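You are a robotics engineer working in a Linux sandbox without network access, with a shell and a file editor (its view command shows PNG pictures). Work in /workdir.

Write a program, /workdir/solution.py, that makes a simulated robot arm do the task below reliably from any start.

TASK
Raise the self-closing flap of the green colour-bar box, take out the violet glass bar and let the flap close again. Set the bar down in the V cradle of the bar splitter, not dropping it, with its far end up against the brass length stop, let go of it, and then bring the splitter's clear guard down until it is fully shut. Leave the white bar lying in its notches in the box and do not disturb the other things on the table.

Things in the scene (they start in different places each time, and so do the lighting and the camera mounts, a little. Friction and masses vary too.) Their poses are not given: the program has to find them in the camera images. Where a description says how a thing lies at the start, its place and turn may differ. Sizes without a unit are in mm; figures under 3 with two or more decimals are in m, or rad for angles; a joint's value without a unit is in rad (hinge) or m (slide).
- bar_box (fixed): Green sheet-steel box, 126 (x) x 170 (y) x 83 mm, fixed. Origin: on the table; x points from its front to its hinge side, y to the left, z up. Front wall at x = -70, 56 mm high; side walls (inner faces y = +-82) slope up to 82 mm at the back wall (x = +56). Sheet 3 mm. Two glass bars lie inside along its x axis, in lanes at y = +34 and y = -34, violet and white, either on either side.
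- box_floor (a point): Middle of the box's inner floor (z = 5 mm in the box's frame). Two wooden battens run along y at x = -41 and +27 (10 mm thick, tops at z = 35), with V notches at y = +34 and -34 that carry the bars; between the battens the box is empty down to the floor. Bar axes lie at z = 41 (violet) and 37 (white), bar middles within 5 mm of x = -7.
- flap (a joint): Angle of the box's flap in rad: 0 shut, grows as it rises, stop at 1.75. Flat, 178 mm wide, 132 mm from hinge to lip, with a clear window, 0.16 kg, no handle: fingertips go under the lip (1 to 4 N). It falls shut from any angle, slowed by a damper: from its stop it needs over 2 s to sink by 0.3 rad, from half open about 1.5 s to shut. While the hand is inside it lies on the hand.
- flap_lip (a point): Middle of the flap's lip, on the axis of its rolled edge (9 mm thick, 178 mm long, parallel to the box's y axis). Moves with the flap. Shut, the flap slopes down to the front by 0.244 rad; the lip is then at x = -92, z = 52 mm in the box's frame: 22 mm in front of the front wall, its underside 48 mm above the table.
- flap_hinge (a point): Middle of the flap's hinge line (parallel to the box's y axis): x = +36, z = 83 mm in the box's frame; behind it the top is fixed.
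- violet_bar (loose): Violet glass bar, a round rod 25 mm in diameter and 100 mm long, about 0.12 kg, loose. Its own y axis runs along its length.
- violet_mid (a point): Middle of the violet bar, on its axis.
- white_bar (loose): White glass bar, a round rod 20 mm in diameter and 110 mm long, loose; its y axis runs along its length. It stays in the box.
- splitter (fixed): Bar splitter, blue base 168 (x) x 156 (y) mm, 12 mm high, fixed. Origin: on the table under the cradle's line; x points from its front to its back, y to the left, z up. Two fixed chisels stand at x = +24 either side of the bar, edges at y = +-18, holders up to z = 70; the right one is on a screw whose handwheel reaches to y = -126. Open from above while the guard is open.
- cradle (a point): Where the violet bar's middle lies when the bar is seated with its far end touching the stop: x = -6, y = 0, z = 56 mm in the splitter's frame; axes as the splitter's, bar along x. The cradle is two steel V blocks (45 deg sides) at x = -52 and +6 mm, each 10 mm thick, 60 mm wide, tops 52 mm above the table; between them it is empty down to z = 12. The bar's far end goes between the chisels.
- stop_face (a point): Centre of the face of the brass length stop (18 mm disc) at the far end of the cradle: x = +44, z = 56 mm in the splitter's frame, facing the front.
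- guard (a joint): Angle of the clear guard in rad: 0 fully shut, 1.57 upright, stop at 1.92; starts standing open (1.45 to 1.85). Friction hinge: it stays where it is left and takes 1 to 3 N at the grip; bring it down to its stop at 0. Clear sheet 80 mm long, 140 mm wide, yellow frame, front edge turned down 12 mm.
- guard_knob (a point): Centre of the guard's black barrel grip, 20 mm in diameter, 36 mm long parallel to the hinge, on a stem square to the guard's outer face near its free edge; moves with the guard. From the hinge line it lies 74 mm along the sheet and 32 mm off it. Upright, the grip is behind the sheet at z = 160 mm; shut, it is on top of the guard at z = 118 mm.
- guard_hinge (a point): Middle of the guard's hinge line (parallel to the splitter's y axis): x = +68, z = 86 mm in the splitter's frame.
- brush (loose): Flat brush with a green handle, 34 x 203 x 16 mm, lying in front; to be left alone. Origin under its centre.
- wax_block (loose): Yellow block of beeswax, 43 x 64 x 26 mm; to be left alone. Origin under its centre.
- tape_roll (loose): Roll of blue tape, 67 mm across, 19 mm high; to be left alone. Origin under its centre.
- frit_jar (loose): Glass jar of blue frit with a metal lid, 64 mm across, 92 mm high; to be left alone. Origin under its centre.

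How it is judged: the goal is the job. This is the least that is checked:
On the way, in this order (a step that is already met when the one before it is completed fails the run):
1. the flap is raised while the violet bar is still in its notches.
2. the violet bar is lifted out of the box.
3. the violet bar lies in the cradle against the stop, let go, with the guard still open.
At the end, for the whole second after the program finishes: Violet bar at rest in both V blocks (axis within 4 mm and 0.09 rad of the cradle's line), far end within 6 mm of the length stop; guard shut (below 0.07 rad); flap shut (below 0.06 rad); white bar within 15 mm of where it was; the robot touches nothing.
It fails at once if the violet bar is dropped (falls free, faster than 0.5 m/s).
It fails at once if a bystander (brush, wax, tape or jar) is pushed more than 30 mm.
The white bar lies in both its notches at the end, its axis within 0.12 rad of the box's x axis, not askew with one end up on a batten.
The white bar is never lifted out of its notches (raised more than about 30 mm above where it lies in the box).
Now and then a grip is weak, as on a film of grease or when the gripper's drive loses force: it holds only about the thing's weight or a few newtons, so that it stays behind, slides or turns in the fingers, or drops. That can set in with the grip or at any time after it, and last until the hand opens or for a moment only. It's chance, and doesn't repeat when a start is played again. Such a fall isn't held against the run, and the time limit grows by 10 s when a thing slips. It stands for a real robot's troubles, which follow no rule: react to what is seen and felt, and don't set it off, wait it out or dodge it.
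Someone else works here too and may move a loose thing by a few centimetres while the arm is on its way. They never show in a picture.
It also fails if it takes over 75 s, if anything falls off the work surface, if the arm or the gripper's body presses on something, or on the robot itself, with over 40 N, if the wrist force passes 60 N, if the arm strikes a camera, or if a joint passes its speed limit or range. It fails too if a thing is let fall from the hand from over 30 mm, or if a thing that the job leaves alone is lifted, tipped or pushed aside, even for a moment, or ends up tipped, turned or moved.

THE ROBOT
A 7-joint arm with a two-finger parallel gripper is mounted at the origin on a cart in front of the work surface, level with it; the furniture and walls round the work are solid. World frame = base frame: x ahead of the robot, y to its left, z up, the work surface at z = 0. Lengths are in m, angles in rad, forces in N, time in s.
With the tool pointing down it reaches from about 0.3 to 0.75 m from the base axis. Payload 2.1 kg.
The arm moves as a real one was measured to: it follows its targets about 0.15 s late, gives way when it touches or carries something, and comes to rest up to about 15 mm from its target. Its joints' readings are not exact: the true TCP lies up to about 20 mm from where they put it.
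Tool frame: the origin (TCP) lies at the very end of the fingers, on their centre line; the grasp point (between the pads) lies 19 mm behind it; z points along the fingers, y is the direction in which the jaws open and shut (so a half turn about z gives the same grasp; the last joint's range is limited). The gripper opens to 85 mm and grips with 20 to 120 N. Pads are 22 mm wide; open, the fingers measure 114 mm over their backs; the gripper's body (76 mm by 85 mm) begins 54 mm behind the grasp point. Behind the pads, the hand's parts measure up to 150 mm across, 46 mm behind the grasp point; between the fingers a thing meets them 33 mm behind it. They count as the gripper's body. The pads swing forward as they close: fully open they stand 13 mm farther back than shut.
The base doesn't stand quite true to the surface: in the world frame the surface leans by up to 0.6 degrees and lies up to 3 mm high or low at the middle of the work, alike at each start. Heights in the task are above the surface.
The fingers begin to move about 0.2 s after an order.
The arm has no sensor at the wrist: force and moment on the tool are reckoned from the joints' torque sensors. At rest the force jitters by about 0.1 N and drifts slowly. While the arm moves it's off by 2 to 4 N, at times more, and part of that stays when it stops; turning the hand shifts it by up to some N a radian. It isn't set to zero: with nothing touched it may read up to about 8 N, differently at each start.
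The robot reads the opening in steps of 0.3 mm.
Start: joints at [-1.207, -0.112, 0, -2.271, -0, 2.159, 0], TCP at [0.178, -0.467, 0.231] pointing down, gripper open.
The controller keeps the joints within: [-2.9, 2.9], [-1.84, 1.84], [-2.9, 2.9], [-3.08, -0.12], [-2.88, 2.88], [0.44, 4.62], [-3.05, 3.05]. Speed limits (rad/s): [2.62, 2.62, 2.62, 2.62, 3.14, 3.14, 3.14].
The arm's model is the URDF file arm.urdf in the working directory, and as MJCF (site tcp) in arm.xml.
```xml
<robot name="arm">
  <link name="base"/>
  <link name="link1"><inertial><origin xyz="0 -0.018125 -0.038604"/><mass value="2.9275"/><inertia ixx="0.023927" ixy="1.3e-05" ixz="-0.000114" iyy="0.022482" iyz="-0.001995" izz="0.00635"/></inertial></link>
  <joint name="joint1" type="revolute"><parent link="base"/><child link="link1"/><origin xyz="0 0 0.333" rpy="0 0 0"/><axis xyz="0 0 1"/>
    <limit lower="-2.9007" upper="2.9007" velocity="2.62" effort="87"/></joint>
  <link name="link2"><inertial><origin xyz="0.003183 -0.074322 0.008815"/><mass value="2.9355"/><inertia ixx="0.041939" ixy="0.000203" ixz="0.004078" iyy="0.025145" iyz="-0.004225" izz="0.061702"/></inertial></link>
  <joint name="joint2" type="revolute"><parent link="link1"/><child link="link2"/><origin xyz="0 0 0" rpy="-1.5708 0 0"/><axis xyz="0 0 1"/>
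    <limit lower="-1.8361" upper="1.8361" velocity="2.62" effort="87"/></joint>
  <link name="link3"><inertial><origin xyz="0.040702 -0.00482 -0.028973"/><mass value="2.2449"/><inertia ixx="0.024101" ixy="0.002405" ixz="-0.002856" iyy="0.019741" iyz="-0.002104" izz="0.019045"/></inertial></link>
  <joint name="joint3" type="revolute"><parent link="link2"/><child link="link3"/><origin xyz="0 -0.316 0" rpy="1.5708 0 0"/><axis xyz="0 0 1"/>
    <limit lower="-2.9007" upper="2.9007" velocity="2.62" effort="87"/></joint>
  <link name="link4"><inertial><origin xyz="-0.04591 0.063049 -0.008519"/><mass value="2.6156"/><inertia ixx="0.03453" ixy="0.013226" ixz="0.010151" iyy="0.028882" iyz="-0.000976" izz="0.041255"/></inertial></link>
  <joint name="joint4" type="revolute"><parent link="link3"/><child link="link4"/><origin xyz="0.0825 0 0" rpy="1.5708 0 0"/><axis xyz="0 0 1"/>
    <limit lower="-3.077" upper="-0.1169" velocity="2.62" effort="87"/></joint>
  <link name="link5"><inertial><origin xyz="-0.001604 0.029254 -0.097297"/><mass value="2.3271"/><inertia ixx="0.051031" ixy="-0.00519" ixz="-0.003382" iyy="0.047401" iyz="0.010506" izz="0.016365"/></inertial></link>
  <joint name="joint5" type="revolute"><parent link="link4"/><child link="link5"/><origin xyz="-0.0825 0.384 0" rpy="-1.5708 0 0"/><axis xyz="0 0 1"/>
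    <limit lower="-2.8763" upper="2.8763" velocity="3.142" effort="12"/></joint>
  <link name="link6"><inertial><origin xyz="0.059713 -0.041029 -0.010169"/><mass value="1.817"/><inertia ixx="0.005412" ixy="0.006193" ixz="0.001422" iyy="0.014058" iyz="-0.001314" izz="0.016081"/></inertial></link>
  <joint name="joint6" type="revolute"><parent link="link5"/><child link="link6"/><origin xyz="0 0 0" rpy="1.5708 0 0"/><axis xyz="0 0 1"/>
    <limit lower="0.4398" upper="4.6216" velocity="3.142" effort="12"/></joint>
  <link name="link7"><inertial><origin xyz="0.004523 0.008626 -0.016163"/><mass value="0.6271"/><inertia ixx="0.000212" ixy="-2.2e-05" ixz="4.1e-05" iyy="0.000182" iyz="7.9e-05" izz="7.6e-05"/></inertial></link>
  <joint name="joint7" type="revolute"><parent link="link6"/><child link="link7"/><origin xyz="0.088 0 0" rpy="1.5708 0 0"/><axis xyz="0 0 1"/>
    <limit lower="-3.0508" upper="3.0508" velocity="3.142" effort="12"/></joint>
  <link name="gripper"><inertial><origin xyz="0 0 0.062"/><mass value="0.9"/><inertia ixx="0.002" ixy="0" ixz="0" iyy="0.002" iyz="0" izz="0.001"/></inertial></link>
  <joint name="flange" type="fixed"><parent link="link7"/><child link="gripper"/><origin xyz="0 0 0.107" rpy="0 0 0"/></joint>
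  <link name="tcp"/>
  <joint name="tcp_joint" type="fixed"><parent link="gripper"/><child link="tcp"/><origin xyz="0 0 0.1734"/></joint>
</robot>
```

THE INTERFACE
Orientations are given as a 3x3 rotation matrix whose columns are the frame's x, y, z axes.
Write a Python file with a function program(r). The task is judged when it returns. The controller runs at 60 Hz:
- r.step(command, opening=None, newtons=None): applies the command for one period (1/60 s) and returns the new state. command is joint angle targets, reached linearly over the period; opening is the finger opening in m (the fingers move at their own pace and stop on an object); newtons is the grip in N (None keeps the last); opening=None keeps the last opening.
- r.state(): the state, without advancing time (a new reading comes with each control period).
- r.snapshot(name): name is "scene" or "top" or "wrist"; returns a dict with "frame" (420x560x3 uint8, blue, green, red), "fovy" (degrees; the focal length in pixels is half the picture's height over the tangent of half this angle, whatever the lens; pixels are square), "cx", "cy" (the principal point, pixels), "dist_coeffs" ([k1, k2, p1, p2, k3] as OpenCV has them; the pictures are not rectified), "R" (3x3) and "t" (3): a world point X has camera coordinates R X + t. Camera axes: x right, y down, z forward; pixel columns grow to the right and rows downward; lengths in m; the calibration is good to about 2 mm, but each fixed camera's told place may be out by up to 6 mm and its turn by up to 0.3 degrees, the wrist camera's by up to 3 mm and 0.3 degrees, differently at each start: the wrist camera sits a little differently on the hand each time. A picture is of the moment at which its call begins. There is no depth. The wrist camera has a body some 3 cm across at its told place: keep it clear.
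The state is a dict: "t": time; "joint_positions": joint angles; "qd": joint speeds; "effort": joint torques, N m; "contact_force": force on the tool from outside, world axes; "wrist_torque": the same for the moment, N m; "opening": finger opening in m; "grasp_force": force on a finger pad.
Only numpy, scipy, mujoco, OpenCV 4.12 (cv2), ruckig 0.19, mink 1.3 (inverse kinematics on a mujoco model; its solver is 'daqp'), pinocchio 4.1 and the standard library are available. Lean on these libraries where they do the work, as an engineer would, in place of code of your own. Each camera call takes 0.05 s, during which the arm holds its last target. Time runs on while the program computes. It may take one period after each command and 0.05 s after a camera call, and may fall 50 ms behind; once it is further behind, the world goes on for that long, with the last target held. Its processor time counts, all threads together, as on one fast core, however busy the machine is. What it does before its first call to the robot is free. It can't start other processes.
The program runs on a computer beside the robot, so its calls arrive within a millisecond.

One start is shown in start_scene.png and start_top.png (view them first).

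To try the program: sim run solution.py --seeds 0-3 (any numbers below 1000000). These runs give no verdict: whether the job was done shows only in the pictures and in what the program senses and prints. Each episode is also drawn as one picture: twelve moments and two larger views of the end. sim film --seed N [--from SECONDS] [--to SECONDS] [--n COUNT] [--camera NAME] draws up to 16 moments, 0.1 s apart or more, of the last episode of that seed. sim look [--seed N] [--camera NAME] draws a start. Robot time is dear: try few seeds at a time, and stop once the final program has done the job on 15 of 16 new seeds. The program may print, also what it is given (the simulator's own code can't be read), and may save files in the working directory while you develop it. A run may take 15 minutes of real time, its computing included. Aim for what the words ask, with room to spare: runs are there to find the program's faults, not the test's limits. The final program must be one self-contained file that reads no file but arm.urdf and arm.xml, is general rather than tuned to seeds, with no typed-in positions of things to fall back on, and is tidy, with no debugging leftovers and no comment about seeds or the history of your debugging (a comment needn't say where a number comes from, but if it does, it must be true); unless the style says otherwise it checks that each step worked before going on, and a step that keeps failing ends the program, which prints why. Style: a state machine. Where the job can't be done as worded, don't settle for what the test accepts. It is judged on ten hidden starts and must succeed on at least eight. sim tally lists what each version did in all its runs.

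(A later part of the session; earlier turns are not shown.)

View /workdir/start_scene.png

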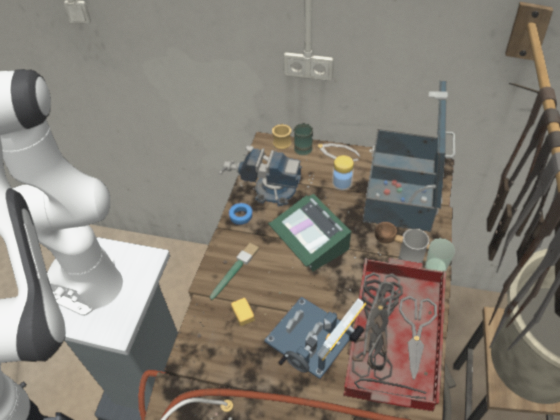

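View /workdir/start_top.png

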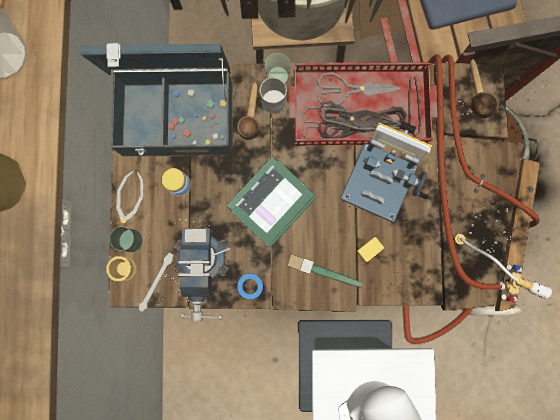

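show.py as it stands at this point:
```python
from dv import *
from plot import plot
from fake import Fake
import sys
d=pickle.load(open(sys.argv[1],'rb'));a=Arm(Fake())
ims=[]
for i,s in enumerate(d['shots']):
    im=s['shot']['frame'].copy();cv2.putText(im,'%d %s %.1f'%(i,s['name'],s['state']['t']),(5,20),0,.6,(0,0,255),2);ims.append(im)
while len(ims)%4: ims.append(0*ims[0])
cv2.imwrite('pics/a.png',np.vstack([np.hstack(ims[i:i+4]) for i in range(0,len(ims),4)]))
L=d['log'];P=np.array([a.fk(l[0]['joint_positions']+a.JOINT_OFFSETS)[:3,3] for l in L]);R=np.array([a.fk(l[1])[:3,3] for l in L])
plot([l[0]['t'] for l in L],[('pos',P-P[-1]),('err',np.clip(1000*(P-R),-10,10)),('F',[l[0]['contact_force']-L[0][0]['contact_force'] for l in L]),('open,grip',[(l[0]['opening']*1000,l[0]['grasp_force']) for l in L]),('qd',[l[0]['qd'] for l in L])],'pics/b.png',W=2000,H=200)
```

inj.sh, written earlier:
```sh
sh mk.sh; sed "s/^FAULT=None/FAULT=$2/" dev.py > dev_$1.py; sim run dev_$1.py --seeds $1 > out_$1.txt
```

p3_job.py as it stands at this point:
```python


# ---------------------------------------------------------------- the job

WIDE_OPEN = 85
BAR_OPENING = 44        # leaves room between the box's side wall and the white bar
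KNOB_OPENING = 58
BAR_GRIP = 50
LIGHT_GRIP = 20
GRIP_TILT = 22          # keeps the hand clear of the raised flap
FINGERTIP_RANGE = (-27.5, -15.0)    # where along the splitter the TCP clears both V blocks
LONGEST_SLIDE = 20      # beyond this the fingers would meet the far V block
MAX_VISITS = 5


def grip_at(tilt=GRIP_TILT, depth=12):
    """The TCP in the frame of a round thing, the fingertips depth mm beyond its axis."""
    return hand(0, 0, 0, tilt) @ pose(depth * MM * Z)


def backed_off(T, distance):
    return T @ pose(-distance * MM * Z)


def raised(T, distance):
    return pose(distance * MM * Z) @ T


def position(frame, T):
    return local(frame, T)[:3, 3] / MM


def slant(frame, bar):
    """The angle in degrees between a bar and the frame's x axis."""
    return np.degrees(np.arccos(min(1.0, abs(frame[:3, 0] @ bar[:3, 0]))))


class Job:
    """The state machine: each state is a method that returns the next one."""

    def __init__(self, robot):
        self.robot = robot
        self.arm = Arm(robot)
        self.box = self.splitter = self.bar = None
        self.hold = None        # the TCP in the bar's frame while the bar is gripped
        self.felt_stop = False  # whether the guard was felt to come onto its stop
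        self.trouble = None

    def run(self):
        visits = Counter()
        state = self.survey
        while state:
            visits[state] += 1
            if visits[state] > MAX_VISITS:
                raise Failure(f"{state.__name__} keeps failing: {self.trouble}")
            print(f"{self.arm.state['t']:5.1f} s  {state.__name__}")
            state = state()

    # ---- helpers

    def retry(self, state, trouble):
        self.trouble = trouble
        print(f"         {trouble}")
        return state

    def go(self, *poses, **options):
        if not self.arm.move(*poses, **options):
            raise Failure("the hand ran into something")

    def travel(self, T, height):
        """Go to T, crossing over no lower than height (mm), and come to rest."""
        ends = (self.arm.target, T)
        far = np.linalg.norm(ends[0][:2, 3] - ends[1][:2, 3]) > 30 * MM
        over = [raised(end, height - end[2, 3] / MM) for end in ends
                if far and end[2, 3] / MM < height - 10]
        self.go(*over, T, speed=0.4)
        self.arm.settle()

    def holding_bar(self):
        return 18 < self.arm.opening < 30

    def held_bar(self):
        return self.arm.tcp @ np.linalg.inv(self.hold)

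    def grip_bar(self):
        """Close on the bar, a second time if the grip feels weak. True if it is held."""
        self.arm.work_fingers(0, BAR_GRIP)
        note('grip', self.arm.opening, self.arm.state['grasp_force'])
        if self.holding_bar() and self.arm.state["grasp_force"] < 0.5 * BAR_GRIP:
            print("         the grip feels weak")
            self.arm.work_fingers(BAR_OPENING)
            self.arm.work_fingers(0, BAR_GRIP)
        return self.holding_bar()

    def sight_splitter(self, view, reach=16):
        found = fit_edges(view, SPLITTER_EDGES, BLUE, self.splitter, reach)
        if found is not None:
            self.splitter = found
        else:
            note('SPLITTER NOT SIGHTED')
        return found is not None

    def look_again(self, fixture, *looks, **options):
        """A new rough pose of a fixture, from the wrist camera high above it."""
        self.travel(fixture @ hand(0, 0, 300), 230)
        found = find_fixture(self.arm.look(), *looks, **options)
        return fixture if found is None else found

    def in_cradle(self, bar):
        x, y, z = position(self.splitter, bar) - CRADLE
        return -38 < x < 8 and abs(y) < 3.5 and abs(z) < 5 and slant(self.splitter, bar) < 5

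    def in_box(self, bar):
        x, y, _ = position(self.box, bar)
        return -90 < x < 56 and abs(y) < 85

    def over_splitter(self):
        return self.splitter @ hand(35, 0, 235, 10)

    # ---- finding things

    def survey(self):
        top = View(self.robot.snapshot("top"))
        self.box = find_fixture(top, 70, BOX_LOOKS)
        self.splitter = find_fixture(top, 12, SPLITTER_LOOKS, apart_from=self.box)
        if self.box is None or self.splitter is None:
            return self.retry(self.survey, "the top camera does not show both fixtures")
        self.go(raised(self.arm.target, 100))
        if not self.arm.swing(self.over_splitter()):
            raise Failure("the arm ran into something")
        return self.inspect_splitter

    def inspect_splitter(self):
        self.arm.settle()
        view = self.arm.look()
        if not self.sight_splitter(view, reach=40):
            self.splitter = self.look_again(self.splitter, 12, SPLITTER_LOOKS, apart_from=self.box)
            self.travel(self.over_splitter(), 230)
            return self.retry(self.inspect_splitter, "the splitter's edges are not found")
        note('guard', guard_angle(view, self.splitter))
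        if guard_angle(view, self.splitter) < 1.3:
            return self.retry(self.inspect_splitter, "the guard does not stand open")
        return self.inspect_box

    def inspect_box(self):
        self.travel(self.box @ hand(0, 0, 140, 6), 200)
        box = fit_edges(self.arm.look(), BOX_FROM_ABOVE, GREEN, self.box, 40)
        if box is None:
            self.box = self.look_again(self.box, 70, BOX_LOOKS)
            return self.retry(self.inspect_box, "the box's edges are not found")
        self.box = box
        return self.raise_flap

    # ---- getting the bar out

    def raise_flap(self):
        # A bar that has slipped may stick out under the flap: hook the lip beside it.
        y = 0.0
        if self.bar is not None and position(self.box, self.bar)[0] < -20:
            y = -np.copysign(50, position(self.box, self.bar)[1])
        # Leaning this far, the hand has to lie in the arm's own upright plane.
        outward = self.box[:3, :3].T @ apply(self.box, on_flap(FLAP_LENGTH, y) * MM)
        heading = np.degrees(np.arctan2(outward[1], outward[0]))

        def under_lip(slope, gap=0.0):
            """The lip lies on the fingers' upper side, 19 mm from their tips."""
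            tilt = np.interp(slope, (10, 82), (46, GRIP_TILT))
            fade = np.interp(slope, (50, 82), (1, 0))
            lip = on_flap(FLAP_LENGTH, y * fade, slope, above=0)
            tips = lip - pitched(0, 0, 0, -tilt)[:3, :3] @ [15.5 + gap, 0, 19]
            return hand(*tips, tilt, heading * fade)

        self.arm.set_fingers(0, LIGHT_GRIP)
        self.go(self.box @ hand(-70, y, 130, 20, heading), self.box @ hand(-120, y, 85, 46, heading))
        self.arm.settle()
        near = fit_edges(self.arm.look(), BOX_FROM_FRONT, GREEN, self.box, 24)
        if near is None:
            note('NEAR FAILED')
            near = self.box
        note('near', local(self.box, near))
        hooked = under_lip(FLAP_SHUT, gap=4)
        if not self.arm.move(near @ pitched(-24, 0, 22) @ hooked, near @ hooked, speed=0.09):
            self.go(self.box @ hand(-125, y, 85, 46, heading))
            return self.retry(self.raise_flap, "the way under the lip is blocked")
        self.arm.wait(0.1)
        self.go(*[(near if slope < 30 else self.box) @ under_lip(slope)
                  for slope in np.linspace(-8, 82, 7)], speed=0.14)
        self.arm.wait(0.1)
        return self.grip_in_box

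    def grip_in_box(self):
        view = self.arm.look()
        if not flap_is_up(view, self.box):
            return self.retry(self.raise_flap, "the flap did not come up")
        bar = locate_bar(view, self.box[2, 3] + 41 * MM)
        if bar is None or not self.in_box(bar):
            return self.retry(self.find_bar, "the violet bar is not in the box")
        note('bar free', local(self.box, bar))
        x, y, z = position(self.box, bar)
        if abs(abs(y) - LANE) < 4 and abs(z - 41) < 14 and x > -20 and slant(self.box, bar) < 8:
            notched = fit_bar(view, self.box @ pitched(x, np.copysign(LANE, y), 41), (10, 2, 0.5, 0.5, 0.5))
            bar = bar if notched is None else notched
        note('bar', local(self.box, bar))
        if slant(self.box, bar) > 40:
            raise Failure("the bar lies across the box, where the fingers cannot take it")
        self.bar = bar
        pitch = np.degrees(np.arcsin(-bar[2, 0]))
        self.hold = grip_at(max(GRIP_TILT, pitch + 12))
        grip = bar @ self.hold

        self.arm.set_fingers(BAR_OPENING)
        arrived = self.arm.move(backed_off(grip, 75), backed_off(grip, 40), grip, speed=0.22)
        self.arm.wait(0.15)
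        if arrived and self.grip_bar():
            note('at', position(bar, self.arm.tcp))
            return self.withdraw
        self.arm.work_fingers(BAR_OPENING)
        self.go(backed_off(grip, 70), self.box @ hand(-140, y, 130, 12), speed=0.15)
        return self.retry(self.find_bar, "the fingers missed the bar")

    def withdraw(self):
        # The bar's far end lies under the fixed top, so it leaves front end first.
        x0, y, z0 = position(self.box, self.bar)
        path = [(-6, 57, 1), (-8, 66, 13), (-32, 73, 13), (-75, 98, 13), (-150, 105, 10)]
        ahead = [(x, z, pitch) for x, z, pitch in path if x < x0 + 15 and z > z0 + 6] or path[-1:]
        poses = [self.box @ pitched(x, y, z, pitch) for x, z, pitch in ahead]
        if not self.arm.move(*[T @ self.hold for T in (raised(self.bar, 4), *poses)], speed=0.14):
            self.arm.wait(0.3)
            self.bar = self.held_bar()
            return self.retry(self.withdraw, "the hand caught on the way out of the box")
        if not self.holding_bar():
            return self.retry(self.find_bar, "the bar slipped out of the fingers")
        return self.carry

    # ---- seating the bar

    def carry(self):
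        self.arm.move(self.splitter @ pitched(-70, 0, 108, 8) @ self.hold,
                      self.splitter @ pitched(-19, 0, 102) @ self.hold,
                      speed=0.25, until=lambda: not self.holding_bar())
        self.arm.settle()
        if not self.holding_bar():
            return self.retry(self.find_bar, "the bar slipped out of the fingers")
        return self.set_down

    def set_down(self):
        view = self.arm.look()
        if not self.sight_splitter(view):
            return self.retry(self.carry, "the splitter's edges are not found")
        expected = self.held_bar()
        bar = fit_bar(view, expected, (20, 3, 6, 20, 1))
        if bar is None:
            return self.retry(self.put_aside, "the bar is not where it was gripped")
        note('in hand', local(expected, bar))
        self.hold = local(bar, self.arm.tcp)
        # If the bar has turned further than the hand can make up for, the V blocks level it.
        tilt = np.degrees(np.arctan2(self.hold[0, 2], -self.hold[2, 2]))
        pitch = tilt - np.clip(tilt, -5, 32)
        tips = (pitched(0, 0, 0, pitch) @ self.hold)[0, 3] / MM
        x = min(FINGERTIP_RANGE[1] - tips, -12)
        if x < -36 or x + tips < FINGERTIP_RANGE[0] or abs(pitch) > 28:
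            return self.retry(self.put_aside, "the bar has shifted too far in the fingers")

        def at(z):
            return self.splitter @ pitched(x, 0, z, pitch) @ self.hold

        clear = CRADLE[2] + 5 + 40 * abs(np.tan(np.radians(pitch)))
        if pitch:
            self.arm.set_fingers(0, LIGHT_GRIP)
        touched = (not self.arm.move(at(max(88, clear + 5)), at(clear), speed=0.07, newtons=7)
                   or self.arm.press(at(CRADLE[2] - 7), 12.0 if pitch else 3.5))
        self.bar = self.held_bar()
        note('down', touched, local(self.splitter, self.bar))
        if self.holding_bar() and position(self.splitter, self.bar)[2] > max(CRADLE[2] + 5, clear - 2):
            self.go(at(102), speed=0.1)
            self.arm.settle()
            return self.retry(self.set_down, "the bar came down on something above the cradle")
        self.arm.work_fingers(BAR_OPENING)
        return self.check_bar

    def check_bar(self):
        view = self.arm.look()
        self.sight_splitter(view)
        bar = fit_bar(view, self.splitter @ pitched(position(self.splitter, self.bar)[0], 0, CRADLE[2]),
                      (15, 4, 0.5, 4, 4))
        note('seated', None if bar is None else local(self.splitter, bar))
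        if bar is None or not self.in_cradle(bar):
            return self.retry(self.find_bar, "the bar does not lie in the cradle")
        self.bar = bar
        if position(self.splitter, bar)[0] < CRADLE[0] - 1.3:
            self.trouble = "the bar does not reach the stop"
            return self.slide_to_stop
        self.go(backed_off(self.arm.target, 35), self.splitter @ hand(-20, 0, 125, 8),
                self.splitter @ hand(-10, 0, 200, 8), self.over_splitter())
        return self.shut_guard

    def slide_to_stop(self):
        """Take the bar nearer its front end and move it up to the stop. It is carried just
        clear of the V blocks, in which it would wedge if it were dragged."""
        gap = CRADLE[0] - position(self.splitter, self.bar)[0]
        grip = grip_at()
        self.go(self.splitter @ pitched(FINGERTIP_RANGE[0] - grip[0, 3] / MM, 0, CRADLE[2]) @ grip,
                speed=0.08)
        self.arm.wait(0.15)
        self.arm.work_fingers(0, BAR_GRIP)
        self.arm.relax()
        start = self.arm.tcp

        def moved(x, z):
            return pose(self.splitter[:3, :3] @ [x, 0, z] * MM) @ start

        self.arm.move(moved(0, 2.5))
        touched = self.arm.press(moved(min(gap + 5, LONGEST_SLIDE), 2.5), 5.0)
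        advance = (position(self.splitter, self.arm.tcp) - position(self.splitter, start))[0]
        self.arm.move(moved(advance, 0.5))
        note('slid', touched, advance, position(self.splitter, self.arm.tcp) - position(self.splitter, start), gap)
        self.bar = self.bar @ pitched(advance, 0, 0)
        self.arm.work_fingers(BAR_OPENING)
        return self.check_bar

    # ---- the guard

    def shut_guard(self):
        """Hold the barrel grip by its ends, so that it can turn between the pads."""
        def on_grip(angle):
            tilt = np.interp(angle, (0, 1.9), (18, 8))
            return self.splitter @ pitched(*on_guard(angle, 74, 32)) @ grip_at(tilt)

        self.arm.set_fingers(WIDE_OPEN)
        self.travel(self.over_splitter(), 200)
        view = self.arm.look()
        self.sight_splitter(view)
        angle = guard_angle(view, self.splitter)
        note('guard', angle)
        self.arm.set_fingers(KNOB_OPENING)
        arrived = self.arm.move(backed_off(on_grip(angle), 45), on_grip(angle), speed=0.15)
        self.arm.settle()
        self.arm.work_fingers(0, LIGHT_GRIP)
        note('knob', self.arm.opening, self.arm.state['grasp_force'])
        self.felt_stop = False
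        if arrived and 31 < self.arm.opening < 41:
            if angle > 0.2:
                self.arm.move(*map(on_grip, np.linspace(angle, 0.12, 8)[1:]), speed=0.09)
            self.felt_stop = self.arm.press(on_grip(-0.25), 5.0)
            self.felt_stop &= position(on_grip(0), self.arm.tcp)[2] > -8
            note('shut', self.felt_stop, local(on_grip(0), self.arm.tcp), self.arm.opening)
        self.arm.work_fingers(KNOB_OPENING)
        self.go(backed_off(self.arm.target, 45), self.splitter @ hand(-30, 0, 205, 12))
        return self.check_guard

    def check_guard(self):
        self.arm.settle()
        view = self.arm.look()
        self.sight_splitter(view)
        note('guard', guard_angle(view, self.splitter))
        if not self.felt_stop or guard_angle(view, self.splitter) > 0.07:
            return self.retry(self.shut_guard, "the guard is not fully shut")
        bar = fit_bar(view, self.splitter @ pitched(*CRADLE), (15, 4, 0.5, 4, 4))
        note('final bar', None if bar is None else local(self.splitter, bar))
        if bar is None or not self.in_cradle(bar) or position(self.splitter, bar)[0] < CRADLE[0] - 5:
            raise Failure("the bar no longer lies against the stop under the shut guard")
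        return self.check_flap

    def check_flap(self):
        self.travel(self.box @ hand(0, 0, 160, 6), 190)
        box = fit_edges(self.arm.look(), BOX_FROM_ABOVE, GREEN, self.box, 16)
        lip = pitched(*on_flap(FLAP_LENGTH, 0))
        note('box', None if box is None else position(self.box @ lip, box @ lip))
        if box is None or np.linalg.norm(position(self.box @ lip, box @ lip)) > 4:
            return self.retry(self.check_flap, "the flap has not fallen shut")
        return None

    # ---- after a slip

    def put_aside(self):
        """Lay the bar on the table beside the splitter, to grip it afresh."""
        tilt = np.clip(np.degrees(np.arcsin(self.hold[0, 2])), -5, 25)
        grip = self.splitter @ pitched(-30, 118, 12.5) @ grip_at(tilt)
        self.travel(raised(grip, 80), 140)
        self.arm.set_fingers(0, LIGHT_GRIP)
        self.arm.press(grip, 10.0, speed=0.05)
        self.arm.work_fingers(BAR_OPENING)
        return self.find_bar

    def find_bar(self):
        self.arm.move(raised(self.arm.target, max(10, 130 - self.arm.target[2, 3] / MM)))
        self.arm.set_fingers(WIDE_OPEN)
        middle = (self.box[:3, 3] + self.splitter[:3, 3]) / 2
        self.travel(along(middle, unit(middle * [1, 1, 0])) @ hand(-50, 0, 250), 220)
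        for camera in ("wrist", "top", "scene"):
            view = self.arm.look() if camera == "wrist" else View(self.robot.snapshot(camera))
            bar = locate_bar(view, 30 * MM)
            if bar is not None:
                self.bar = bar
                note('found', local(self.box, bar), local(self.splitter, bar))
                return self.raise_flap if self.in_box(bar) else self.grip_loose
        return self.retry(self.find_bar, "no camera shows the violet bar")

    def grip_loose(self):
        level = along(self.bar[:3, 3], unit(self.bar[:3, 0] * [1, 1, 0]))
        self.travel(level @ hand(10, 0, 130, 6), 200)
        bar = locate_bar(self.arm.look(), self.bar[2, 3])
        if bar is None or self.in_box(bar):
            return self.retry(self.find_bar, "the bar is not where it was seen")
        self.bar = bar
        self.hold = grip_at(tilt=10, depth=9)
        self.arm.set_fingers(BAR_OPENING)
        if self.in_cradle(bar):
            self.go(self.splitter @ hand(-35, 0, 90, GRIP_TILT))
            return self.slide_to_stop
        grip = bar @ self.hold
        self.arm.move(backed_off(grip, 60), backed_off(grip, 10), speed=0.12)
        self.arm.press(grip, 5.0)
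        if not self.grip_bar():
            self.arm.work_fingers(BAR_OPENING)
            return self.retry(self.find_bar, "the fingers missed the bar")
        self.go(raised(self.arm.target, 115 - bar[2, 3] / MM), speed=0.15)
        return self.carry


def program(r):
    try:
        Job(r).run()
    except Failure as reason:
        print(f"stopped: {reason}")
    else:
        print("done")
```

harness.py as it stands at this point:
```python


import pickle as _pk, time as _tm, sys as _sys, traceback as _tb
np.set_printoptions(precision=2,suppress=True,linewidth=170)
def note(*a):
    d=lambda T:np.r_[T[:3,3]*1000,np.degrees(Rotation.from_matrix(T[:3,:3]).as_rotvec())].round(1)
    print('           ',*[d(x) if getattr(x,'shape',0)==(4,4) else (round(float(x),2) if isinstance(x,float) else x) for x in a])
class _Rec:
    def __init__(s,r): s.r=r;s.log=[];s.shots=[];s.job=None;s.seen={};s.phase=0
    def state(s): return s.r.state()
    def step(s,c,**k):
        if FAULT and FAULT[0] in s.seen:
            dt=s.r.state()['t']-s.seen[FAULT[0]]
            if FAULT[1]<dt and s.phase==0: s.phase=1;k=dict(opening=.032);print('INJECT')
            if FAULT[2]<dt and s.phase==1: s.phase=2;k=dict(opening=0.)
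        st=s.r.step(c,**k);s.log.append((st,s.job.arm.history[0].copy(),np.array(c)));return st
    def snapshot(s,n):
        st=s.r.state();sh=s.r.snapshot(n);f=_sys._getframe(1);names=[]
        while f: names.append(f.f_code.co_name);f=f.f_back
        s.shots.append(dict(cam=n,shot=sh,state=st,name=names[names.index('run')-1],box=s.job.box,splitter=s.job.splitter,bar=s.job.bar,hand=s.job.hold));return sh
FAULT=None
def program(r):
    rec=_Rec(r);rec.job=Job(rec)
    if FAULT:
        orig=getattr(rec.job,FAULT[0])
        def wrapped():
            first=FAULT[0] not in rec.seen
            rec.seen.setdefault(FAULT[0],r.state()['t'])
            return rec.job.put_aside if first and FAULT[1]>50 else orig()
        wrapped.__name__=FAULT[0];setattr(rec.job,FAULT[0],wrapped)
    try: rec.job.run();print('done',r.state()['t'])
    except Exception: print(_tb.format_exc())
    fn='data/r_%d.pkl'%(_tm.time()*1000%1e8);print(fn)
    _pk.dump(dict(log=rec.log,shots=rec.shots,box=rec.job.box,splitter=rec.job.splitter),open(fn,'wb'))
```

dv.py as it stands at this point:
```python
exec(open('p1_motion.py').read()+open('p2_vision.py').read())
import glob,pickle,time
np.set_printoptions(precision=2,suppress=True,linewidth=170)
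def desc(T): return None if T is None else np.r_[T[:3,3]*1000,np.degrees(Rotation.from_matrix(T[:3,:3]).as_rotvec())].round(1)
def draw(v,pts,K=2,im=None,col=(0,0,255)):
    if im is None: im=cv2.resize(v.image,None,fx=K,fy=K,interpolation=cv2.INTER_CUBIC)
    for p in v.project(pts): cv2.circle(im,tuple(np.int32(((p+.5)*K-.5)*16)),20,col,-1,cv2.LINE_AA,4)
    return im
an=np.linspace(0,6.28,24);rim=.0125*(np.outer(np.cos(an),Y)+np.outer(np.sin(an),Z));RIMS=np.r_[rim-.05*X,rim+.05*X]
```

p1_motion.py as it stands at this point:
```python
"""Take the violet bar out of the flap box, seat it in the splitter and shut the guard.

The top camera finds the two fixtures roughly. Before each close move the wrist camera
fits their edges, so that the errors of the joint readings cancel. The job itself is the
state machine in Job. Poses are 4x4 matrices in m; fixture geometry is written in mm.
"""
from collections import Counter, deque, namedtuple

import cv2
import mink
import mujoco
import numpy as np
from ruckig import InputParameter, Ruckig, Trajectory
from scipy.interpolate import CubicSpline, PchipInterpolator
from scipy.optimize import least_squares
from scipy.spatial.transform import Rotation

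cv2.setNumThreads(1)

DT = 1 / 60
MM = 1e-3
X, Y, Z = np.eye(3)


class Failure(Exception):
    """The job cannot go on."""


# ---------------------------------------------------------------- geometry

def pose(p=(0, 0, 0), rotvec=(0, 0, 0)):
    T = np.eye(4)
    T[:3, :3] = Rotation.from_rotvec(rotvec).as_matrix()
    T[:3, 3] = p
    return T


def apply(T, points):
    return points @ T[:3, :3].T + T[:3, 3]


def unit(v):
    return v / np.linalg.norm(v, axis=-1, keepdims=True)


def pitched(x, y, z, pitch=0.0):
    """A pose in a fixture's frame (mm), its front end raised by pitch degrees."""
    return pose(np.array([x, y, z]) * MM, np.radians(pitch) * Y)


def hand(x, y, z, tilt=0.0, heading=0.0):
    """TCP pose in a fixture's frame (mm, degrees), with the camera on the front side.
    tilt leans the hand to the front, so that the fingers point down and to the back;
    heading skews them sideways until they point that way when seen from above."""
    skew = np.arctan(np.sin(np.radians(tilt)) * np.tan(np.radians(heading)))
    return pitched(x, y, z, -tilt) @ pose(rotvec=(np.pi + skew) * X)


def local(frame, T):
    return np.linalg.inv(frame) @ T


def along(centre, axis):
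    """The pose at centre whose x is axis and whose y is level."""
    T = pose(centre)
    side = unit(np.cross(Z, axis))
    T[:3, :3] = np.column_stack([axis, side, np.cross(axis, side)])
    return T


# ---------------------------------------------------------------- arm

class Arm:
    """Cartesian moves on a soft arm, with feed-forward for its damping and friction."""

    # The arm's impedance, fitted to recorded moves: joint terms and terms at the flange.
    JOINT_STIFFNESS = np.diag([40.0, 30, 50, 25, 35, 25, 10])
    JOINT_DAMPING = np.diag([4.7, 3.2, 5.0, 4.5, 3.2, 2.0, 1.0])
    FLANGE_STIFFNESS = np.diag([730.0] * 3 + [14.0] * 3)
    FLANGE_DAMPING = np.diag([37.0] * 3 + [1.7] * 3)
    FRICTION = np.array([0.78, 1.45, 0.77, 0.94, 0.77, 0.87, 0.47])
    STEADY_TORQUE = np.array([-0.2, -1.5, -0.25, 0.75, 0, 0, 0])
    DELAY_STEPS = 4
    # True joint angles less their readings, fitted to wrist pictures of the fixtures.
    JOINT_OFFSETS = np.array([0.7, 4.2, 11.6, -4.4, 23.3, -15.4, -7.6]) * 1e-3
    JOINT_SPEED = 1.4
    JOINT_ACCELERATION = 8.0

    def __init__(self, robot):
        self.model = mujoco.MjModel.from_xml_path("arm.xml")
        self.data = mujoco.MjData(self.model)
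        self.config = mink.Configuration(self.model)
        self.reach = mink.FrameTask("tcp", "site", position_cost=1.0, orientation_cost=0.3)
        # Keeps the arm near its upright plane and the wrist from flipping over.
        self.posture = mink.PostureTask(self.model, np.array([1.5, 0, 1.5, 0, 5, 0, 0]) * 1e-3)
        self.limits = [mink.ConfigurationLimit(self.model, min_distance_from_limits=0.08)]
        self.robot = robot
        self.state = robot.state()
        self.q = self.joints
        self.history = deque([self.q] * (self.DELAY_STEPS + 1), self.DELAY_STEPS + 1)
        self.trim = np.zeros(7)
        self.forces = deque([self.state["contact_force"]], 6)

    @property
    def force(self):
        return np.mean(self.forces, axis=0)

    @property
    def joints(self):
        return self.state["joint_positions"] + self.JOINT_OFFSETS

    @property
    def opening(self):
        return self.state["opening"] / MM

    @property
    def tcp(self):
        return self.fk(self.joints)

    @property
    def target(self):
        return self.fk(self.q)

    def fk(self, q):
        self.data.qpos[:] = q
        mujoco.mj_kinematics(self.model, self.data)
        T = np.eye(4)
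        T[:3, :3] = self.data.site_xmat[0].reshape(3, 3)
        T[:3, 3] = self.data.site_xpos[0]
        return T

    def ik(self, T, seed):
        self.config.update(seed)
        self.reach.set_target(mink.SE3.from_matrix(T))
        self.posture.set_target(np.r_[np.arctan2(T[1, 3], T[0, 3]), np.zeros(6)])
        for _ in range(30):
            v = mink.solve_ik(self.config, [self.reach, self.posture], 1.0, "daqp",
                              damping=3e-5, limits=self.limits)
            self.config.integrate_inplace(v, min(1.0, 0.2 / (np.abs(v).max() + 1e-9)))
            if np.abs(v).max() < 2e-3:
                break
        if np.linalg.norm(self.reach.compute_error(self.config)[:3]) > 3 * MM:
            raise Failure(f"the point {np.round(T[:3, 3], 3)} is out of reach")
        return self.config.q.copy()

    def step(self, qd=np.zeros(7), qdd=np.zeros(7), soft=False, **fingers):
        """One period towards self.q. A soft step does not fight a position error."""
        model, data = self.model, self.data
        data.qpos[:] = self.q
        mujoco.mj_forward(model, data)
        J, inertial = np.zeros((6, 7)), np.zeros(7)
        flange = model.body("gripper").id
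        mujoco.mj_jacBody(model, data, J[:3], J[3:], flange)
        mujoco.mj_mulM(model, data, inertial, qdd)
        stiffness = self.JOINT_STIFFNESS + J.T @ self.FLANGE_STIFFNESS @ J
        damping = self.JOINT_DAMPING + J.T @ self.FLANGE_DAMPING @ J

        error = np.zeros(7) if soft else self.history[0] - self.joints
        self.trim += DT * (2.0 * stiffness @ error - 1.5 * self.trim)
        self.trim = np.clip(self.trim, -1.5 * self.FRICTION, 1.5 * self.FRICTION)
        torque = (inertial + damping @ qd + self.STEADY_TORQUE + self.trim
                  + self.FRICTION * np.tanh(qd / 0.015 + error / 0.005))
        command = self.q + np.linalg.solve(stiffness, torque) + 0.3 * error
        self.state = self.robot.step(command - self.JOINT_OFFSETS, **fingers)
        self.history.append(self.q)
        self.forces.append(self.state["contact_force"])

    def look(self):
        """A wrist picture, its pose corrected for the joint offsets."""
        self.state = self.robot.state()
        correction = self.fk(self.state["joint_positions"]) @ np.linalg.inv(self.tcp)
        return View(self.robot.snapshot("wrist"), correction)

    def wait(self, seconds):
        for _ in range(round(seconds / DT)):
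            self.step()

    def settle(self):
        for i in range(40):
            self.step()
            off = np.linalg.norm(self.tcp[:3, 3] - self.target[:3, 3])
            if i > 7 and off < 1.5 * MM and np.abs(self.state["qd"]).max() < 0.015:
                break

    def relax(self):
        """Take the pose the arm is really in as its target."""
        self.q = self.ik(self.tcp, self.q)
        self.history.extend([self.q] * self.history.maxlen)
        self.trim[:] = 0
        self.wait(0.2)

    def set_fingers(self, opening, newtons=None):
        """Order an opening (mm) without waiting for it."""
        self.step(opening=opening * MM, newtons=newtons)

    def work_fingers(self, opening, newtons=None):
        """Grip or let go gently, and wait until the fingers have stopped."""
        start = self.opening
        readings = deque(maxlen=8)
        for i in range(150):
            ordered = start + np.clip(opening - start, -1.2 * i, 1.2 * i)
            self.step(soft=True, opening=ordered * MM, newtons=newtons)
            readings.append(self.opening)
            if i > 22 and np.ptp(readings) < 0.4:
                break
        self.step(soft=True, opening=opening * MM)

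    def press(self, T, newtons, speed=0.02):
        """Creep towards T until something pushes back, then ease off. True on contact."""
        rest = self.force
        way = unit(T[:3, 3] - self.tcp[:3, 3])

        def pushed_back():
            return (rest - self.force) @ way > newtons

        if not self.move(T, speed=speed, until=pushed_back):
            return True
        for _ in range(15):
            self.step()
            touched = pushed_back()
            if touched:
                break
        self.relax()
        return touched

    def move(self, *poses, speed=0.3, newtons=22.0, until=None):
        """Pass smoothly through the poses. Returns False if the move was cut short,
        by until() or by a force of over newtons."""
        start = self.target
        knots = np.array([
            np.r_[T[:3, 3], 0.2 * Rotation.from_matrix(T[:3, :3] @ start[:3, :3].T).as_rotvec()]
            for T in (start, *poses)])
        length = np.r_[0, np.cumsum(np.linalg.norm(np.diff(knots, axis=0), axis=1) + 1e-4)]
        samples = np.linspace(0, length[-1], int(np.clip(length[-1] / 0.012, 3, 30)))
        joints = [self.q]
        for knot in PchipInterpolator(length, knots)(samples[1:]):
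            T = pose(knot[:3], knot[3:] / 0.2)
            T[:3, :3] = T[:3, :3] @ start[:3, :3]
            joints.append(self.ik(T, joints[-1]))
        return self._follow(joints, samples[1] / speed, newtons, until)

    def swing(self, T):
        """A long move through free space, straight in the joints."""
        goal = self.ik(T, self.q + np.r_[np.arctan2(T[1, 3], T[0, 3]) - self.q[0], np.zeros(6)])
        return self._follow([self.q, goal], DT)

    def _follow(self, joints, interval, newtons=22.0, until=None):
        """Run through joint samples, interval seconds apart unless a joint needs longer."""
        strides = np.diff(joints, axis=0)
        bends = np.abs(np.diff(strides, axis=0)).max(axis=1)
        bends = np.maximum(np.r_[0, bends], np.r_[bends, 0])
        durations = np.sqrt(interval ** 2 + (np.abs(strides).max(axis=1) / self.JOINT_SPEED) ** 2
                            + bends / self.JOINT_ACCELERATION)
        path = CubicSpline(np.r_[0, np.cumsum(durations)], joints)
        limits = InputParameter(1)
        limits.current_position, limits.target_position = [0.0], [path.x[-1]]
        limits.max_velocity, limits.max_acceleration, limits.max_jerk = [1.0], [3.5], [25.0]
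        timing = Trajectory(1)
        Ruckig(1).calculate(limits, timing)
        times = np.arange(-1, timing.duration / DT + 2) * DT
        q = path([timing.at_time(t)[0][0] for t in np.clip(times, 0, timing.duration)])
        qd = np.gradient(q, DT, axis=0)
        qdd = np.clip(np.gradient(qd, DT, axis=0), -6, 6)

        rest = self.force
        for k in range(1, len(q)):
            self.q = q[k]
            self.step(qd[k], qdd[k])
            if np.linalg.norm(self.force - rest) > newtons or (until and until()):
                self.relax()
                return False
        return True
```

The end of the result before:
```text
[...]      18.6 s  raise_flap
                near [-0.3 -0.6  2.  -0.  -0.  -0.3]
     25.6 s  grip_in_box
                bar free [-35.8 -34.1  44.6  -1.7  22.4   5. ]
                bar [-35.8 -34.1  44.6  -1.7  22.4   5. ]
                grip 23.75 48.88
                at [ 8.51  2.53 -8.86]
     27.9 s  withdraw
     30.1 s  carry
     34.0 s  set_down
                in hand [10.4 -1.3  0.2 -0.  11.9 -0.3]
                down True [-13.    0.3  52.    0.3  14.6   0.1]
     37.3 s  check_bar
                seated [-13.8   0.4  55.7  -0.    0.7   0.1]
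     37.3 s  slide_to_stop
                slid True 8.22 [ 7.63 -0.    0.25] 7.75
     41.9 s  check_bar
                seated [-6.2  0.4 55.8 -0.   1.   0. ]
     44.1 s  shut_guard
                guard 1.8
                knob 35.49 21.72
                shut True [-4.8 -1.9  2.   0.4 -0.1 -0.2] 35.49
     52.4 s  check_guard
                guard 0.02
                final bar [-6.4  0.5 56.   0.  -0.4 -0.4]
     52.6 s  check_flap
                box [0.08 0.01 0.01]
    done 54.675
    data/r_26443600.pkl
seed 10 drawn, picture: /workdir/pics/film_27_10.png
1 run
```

```bash
cd /workdir; python3 show.py data/r_26358968.pkl; python3 -c "
import cv2,numpy as np
a=cv2.imread('pics/a.png')[420:840];b=cv2.imread('pics/b.png')[400:800];cv2.imwrite('pics/c.png',np.vstack([a[:,240:],b]))"
```

View /workdir/pics/c.png

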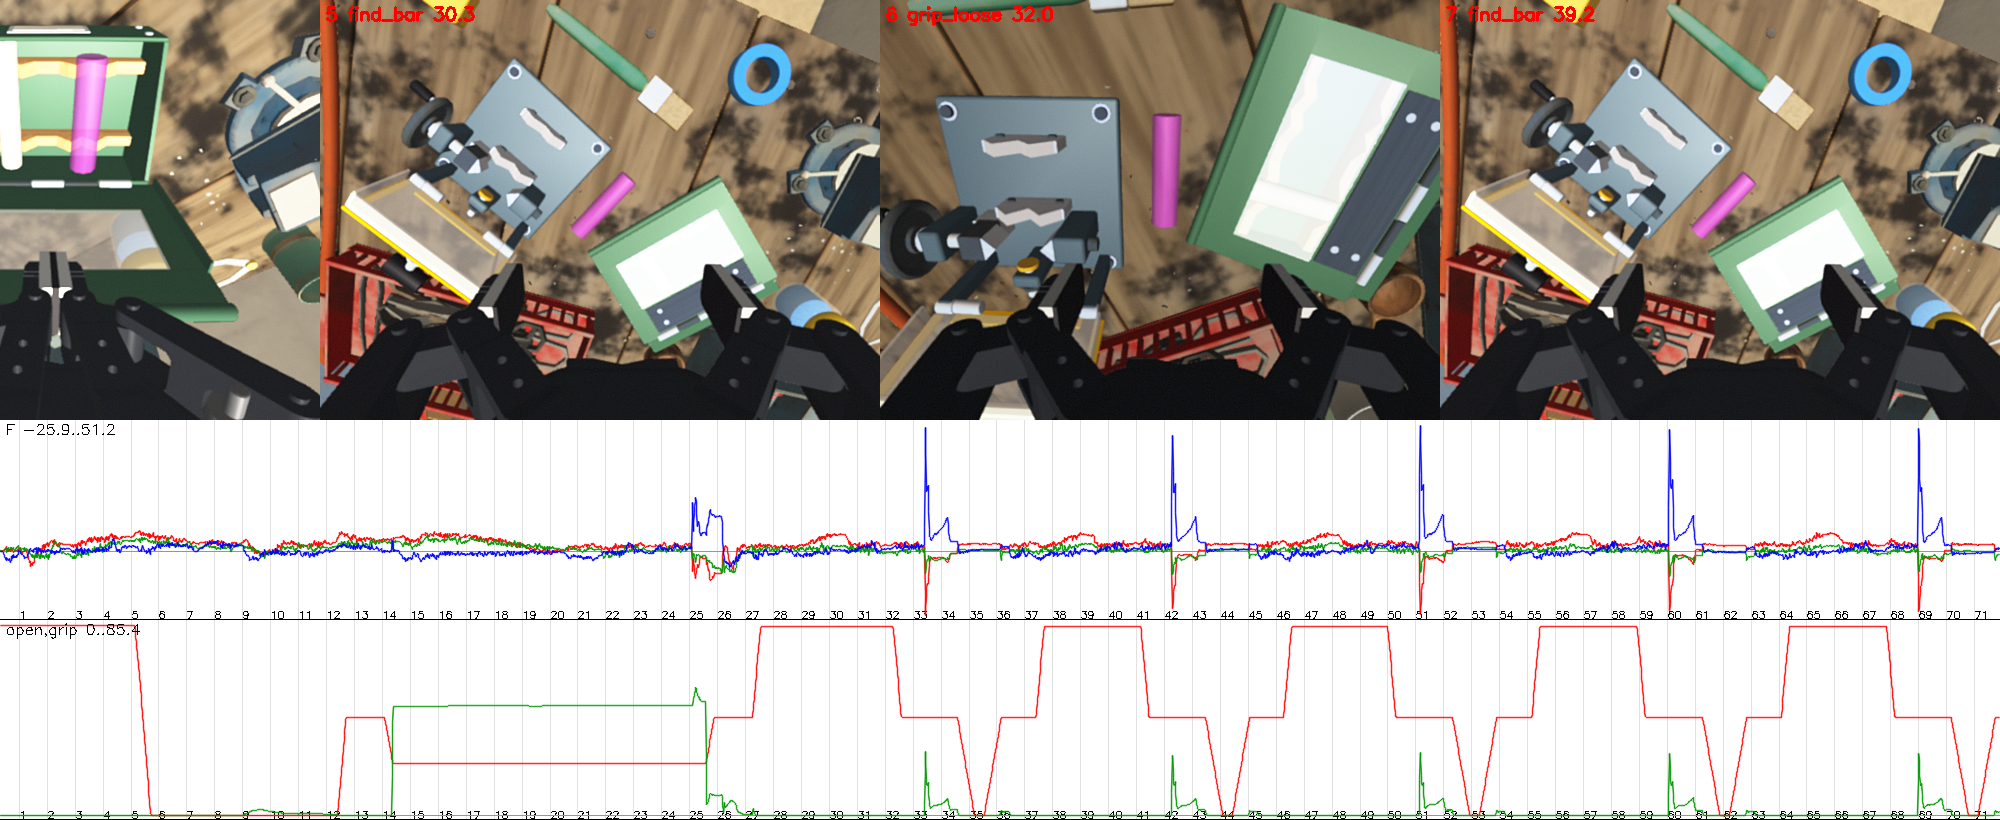

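```bash
cd /workdir; python3 - <<'E'
s=open('p3_job.py').read()
a=s.index("    def put_aside");b=s.index("    def find_bar")
s=s[:a]+s[b:]
s=s.replace("""            return self.retry(self.put_aside, "the bar is not where it was gripped")""","""            return self.retry(self.carry, "the bar cannot be made out in the fingers")""")
s=s.replace("""        if x < -36 or x + tips < FINGERTIP_RANGE[0] or abs(pitch) > 28:
            return self.retry(self.put_aside, "the bar has shifted too far in the fingers")
""","""        x = max(x, FINGERTIP_RANGE[0] - tips)
        if not -42 < x < -8 or abs(pitch) > 35:
            raise Failure("the bar has shifted too far in the fingers to be set down")
""")
s=s.replace("""        if pitch:
            self.arm.set_fingers(0, LIGHT_GRIP)
""","")
s=s.replace("-38 < x < 8","-40 < x < 8")
a=s.index("    def grip_loose");b=s.index("def program")
s=s[:a]+'''    def grip_loose(self):
        level = along(self.bar[:3, 3], unit(self.bar[:3, 0] * [1, 1, 0]))
        self.travel(level @ hand(10, 0, 170 - self.bar[2, 3] / MM, 6), 200)
        bar = locate_bar(self.arm.look(), self.bar[2, 3])
        if bar is None or self.in_box(bar):
            return self.retry(self.find_bar, "the bar is not where it was seen")
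        self.bar = bar
        if self.in_cradle(bar):
            self.arm.set_fingers(BAR_OPENING)
            self.go(self.splitter @ hand(-35, 0, 90, GRIP_TILT))
            return self.slide_to_stop

        def merit(option):
            x, tilt, _ = option
            points = apply(bar @ loose_grip(*option), HAND_POINTS)
            room = min(clearance(points, self.box, BOX_SOLIDS),
                       clearance(points, self.splitter, SPLITTER_SOLIDS))
            return min(room, 8) - 0.1 * abs(x) - 0.05 * abs(tilt - 10) - 0.3 * abs(option[2])

        self.hold = loose_grip(*max(product((0, -14, 14), (10, -4, 24), (0, -10, 10)), key=merit))
        grip = bar @ self.hold
        self.arm.set_fingers(LOOSE_OPENING)
        self.go(backed_off(grip, 85))
        if not self.arm.move(backed_off(grip, 6), speed=0.05, newtons=9):
            return self.retry(self.find_bar, "the fingers cannot get down to the bar")
        self.arm.press(grip, 5.0)
        if not self.grip_bar(LOOSE_OPENING):
            self.arm.work_fingers(LOOSE_OPENING)
            return self.retry(self.find_bar, "the fingers missed the bar")
        self.arm.move(raised(self.arm.target, 115 - bar[2, 3] / MM), speed=0.15)
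        return self.carry


'''+s[b:]
s=s.replace("def grip_bar(self):","def grip_bar(self, opening=BAR_OPENING):").replace("""            print("         the grip feels weak")
            self.arm.work_fingers(BAR_OPENING)""","""            print("         the grip feels weak")
            self.arm.work_fingers(opening)""")
s=s.replace("KNOB_OPENING = 58","LOOSE_OPENING = 38\nKNOB_OPENING = 58")
s=s.replace('''

def grip_at(''','''
# Outermost points of the hand at LOOSE_OPENING, and blocks (mm) that enclose the fixtures.
HAND_POINTS = np.array([(sx * x, sy * y, z) for sx in (-1, 1) for sy in (-1, 1) for x, y, z in (
    (11, 26, -3), (11, 34, -15), (14, 34, -35), (18, 45, -48), (19, 62, -65), (38, 42, -73))]) * MM
BOX_SOLIDS = [((-97, -89, 0), (-50, 89, 62)), ((-50, -89, 0), (56, 89, 85))]
SPLITTER_SOLIDS = [((-88, -80, 0), (80, 76, 12)), ((-57, -30, 0), (-47, 30, 52)),
                   ((1, -126, 0), (80, 66, 90))]


def clearance(points, frame, solids):
    """Roughly how far (mm) the points stay outside the blocks of a fixture at frame."""
    points = apply(np.linalg.inv(frame), points) / MM
    return min(np.maximum(low - points, points - high).max(axis=1).min() for low, high in solids)


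def grip_at(''',1)
s=s.replace('''def backed_off(''','''def loose_grip(x, tilt, roll):
    """A shallow grip x mm from the middle of a bar on the table, rolled about its axis."""
    return pose(x * MM * X, np.radians(roll) * X) @ grip_at(tilt, depth=9)


def backed_off(''',1)
s=s.replace("""            x, tilt, _ = option
""","""            x, tilt, roll = option
""").replace("0.3 * abs(option[2])","0.3 * abs(roll)")
s=s.replace("arrived = self.arm.move(backed_off(grip, 75), backed_off(grip, 40), grip, speed=0.22)","arrived = self.arm.move(backed_off(grip, 75), backed_off(grip, 40), grip, speed=0.2, newtons=15)")
open('p3_job.py','w').write(s)
s=open('p1_motion.py').read()
s=s.replace("from collections import Counter, deque, namedtuple\n","from collections import Counter, deque, namedtuple\nfrom itertools import product\n")
open('p1_motion.py','w').write(s)
s=open('harness.py').read()
s=s.replace("return rec.job.put_aside if first and FAULT[1]>50 else orig()","return orig()")
open('harness.py','w').write(s)
E
sh inj.sh 11 "('withdraw',1.9,2.2)"; sh inj.sh 12 "('carry',1.7,2.0)"; sh inj.sh 13 "('shut_guard',3.4,9)"; sh inj.sh 8 None;  cat out_11.txt out_12.txt out_13.txt out_8.txt
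```

```text
seed 11: ran (52.38 s, 0.29 s of it while the program computed)
  peaks (forces smoothed over 0.04 s; joint_speed as a share of its limit): {'wrist_N': 18.06, 'joint_speed': 0.54}
  printed:
      0.0 s  survey
      2.4 s  inspect_splitter
                guard 1.7
      2.5 s  inspect_box
      4.5 s  raise_flap
                near [-1.4 -0.2  2.8  0.1 -0.1 -0.2]
     11.5 s  grip_in_box
                bar free [-9.4 34.6 38.3 -0.1 -0.6  0. ]
                bar [-10.   34.2  41.   -0.    0.    0. ]
                grip 23.21 48.95
                at [  5.83  -2.11 -11.44]
     14.0 s  withdraw
    INJECT
             the bar slipped out of the fingers
     16.4 s  find_bar
                found [-166.8   82.9   11.6   -0.1   -0.3   12.1] [-288.8  179.7   11.4   -0.2   -0.7   63.6]
     19.0 s  grip_loose
                grip 23.21 49.27
     28.5 s  carry
     31.1 s  set_down
                in hand [-0.4  1.9  1.5 -0.   2.8  0.1]
                down True [-17.6  -0.   55.5  -0.   -0.    0. ]
     33.8 s  check_bar
                seated [-17.9  -0.   55.9  -0.    0.6   0.1]
     33.8 s  slide_to_stop
                slid True 11.94 [11.58 -0.02  0.12] 11.9
     38.4 s  check_bar
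                seated [-5.9  0.  55.9  0.   0.7  0. ]
     41.0 s  shut_guard
                guard 1.7
                knob 35.49 22.21
                shut True [-4.3  2.5  1.7 -0.1 -0.6  0.1] 35.49
     49.0 s  check_guard
                guard 0.02
                final bar [-6.3  0.  56.   0.  -0.2 -0.2]
     49.1 s  check_flap
                box [-0.    0.18  0.04]
    done 51.0167
    data/r_26598990.pkl
seed 11 drawn, picture: /workdir/pics/film_28_11.png
1 run
seed 12: ran (58.18 s, 0.36 s of it while the program computed)
  peaks (forces smoothed over 0.04 s; joint_speed as a share of its limit): {'wrist_N': 20.04, 'joint_speed': 0.55}
  printed:
      0.0 s  survey
      2.5 s  inspect_splitter
                guard 1.57
      2.6 s  inspect_box
      4.9 s  raise_flap
                near [-1.4  0.4 -0.   0.1 -0.1 -0.2]
     13.2 s  grip_in_box
                bar free [-7.  34.3 36.3 -0.  -0.9 -0.2]
                bar [-8.1 33.6 40.9 -0.   0.   0. ]
                grip 23.21 48.85
                at [  4.8   -0.02 -12.  ]
     16.5 s  withdraw
     19.0 s  carry
    INJECT
             the bar slipped out of the fingers
     21.8 s  find_bar
                found [-226.8 -140.6   27.4   -2.    -2.9  -74.7] [-100.6   -1.2   28.2   -0.1   -4.2   -2.7]
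     24.2 s  grip_loose
                grip 23.48 48.77
     32.8 s  carry
     35.8 s  set_down
                in hand [-1.   0.6  7.  -0.  -8.2  0.5]
                down True [-15.3   0.6  54.3   0.   -0.1   0.1]
     38.9 s  check_bar
                seated [-15.    0.4  55.9  -0.   -0.8  -0.1]
     38.9 s  slide_to_stop
                slid True 10.03 [ 9.54 -0.01  0.29] 9.03
     44.0 s  check_bar
                seated [-6.1  0.2 55.8  0.   1.  -0. ]
     46.3 s  shut_guard
                guard 1.57
                knob 35.49 22.38
                shut True [-7.  -0.   4.7  0.2 -0.1  0. ] 35.49
     54.5 s  check_guard
                guard 0.03
                final bar [-4.8  0.3 56.  -0.  -0.2 -0.1]
     54.6 s  check_flap
                box [ 0.1  -0.11  0.15]
    done 56.8167
    data/r_26697896.pkl
seed 12 drawn, picture: /workdir/pics/film_29_12.png
1 run
seed 13: ran (40.31 s, 0.31 s of it while the program computed)
  peaks (forces smoothed over 0.04 s; joint_speed as a share of its limit): {'wrist_N': 21.52, 'joint_speed': 0.53}
  printed:
      0.0 s  survey
      2.4 s  inspect_splitter
                guard 1.52
      2.6 s  inspect_box
      4.8 s  raise_flap
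                near [-1.2 -0.4 -0.5  0.2 -0.1 -0.5]
     11.4 s  grip_in_box
                bar free [ -3.1 -34.3  36.3  -0.1  -0.6   0.1]
                bar [ -4.2 -33.9  40.9  -0.    0.    0. ]
                grip 23.21 48.99
                at [  5.24  -2.87 -11.61]
     13.8 s  withdraw
     16.2 s  carry
     19.2 s  set_down
                in hand [ 0.8  2.5 -2.1  0.  -0.4  0.2]
                down True [-18.8   0.1  55.1   0.1  -0.   -0.1]
     21.8 s  check_bar
                seated [-19.4   0.2  55.8  -0.    0.5  -0. ]
     21.8 s  slide_to_stop
                slid True 13.5 [12.95 -0.09  0.27] 13.37
     26.2 s  check_bar
                seated [-6.1  0.3 55.8  0.   0.8 -0.1]
     28.6 s  shut_guard
                guard 1.53
                knob 35.49 22.39
    INJECT
                shut True [-5.9  2.4  4.   0.  -0.2  0. ] 35.49
     36.5 s  check_guard
                guard 0.04
                final bar [-6.3  0.7 56.   0.  -0.4 -0.1]
     36.7 s  check_flap
                box [ 0.03  0.1  -0.13]
    done 38.95
    data/r_26784089.pkl
seed 13 drawn, picture: /workdir/pics/film_30_13.png
1 run
seed 8: ran (49.68 s, 0.37 s of it while the program computed)
  peaks (forces smoothed over 0.04 s; joint_speed as a share of its limit): {'wrist_N': 22.88, 'joint_speed': 0.66}
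  printed:
      0.0 s  survey
      2.5 s  inspect_splitter
                guard 1.72
      2.7 s  inspect_box
      4.9 s  raise_flap
                near [-1.1  0.1  1.2  0.1 -0.  -0.2]
     12.2 s  grip_in_box
                bar free [-3.1 34.9 36.6 -0.  -1.4  0. ]
                bar [-4.2 34.2 40.9 -0.   0.   0.1]
                grip 23.21 48.97
                at [  5.56  -0.22 -11.75]
     14.6 s  withdraw
     17.1 s  carry
     20.5 s  set_down
                in hand [-0.8 -0.1 -1.1  0.   0.2  0.1]
                down True [-20.8  -0.2  55.3   0.2   0.1  -0. ]
     23.8 s  check_bar
                seated [-21.    0.2  55.8  -0.    0.5   0. ]
     23.8 s  slide_to_stop
                slid False 19.22 [18.53 -0.    0.93] 14.98
     28.8 s  check_bar
                seated [-20.9   0.3  55.7   0.    0.5   0. ]
     28.8 s  slide_to_stop
                slid True 15.21 [14.65 -0.06  0.3 ] 14.89
     33.4 s  check_bar
                seated [-6.1  0.3 55.8  0.   0.6 -0. ]
     35.6 s  shut_guard
                guard 1.73
                knob 35.49 22.3
                shut True [-6.3 -0.8  3.4  0.1 -0.2 -0.1] 35.49
     45.9 s  check_guard
                guard 0.01
                final bar [-5.6  0.3 56.   0.  -0.5 -0.2]
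     46.1 s  check_flap
                box [0.16 0.16 0.16]
    done 48.3167
    data/r_26883944.pkl
seed 8 drawn, picture: /workdir/pics/film_31_8.png
1 run
```

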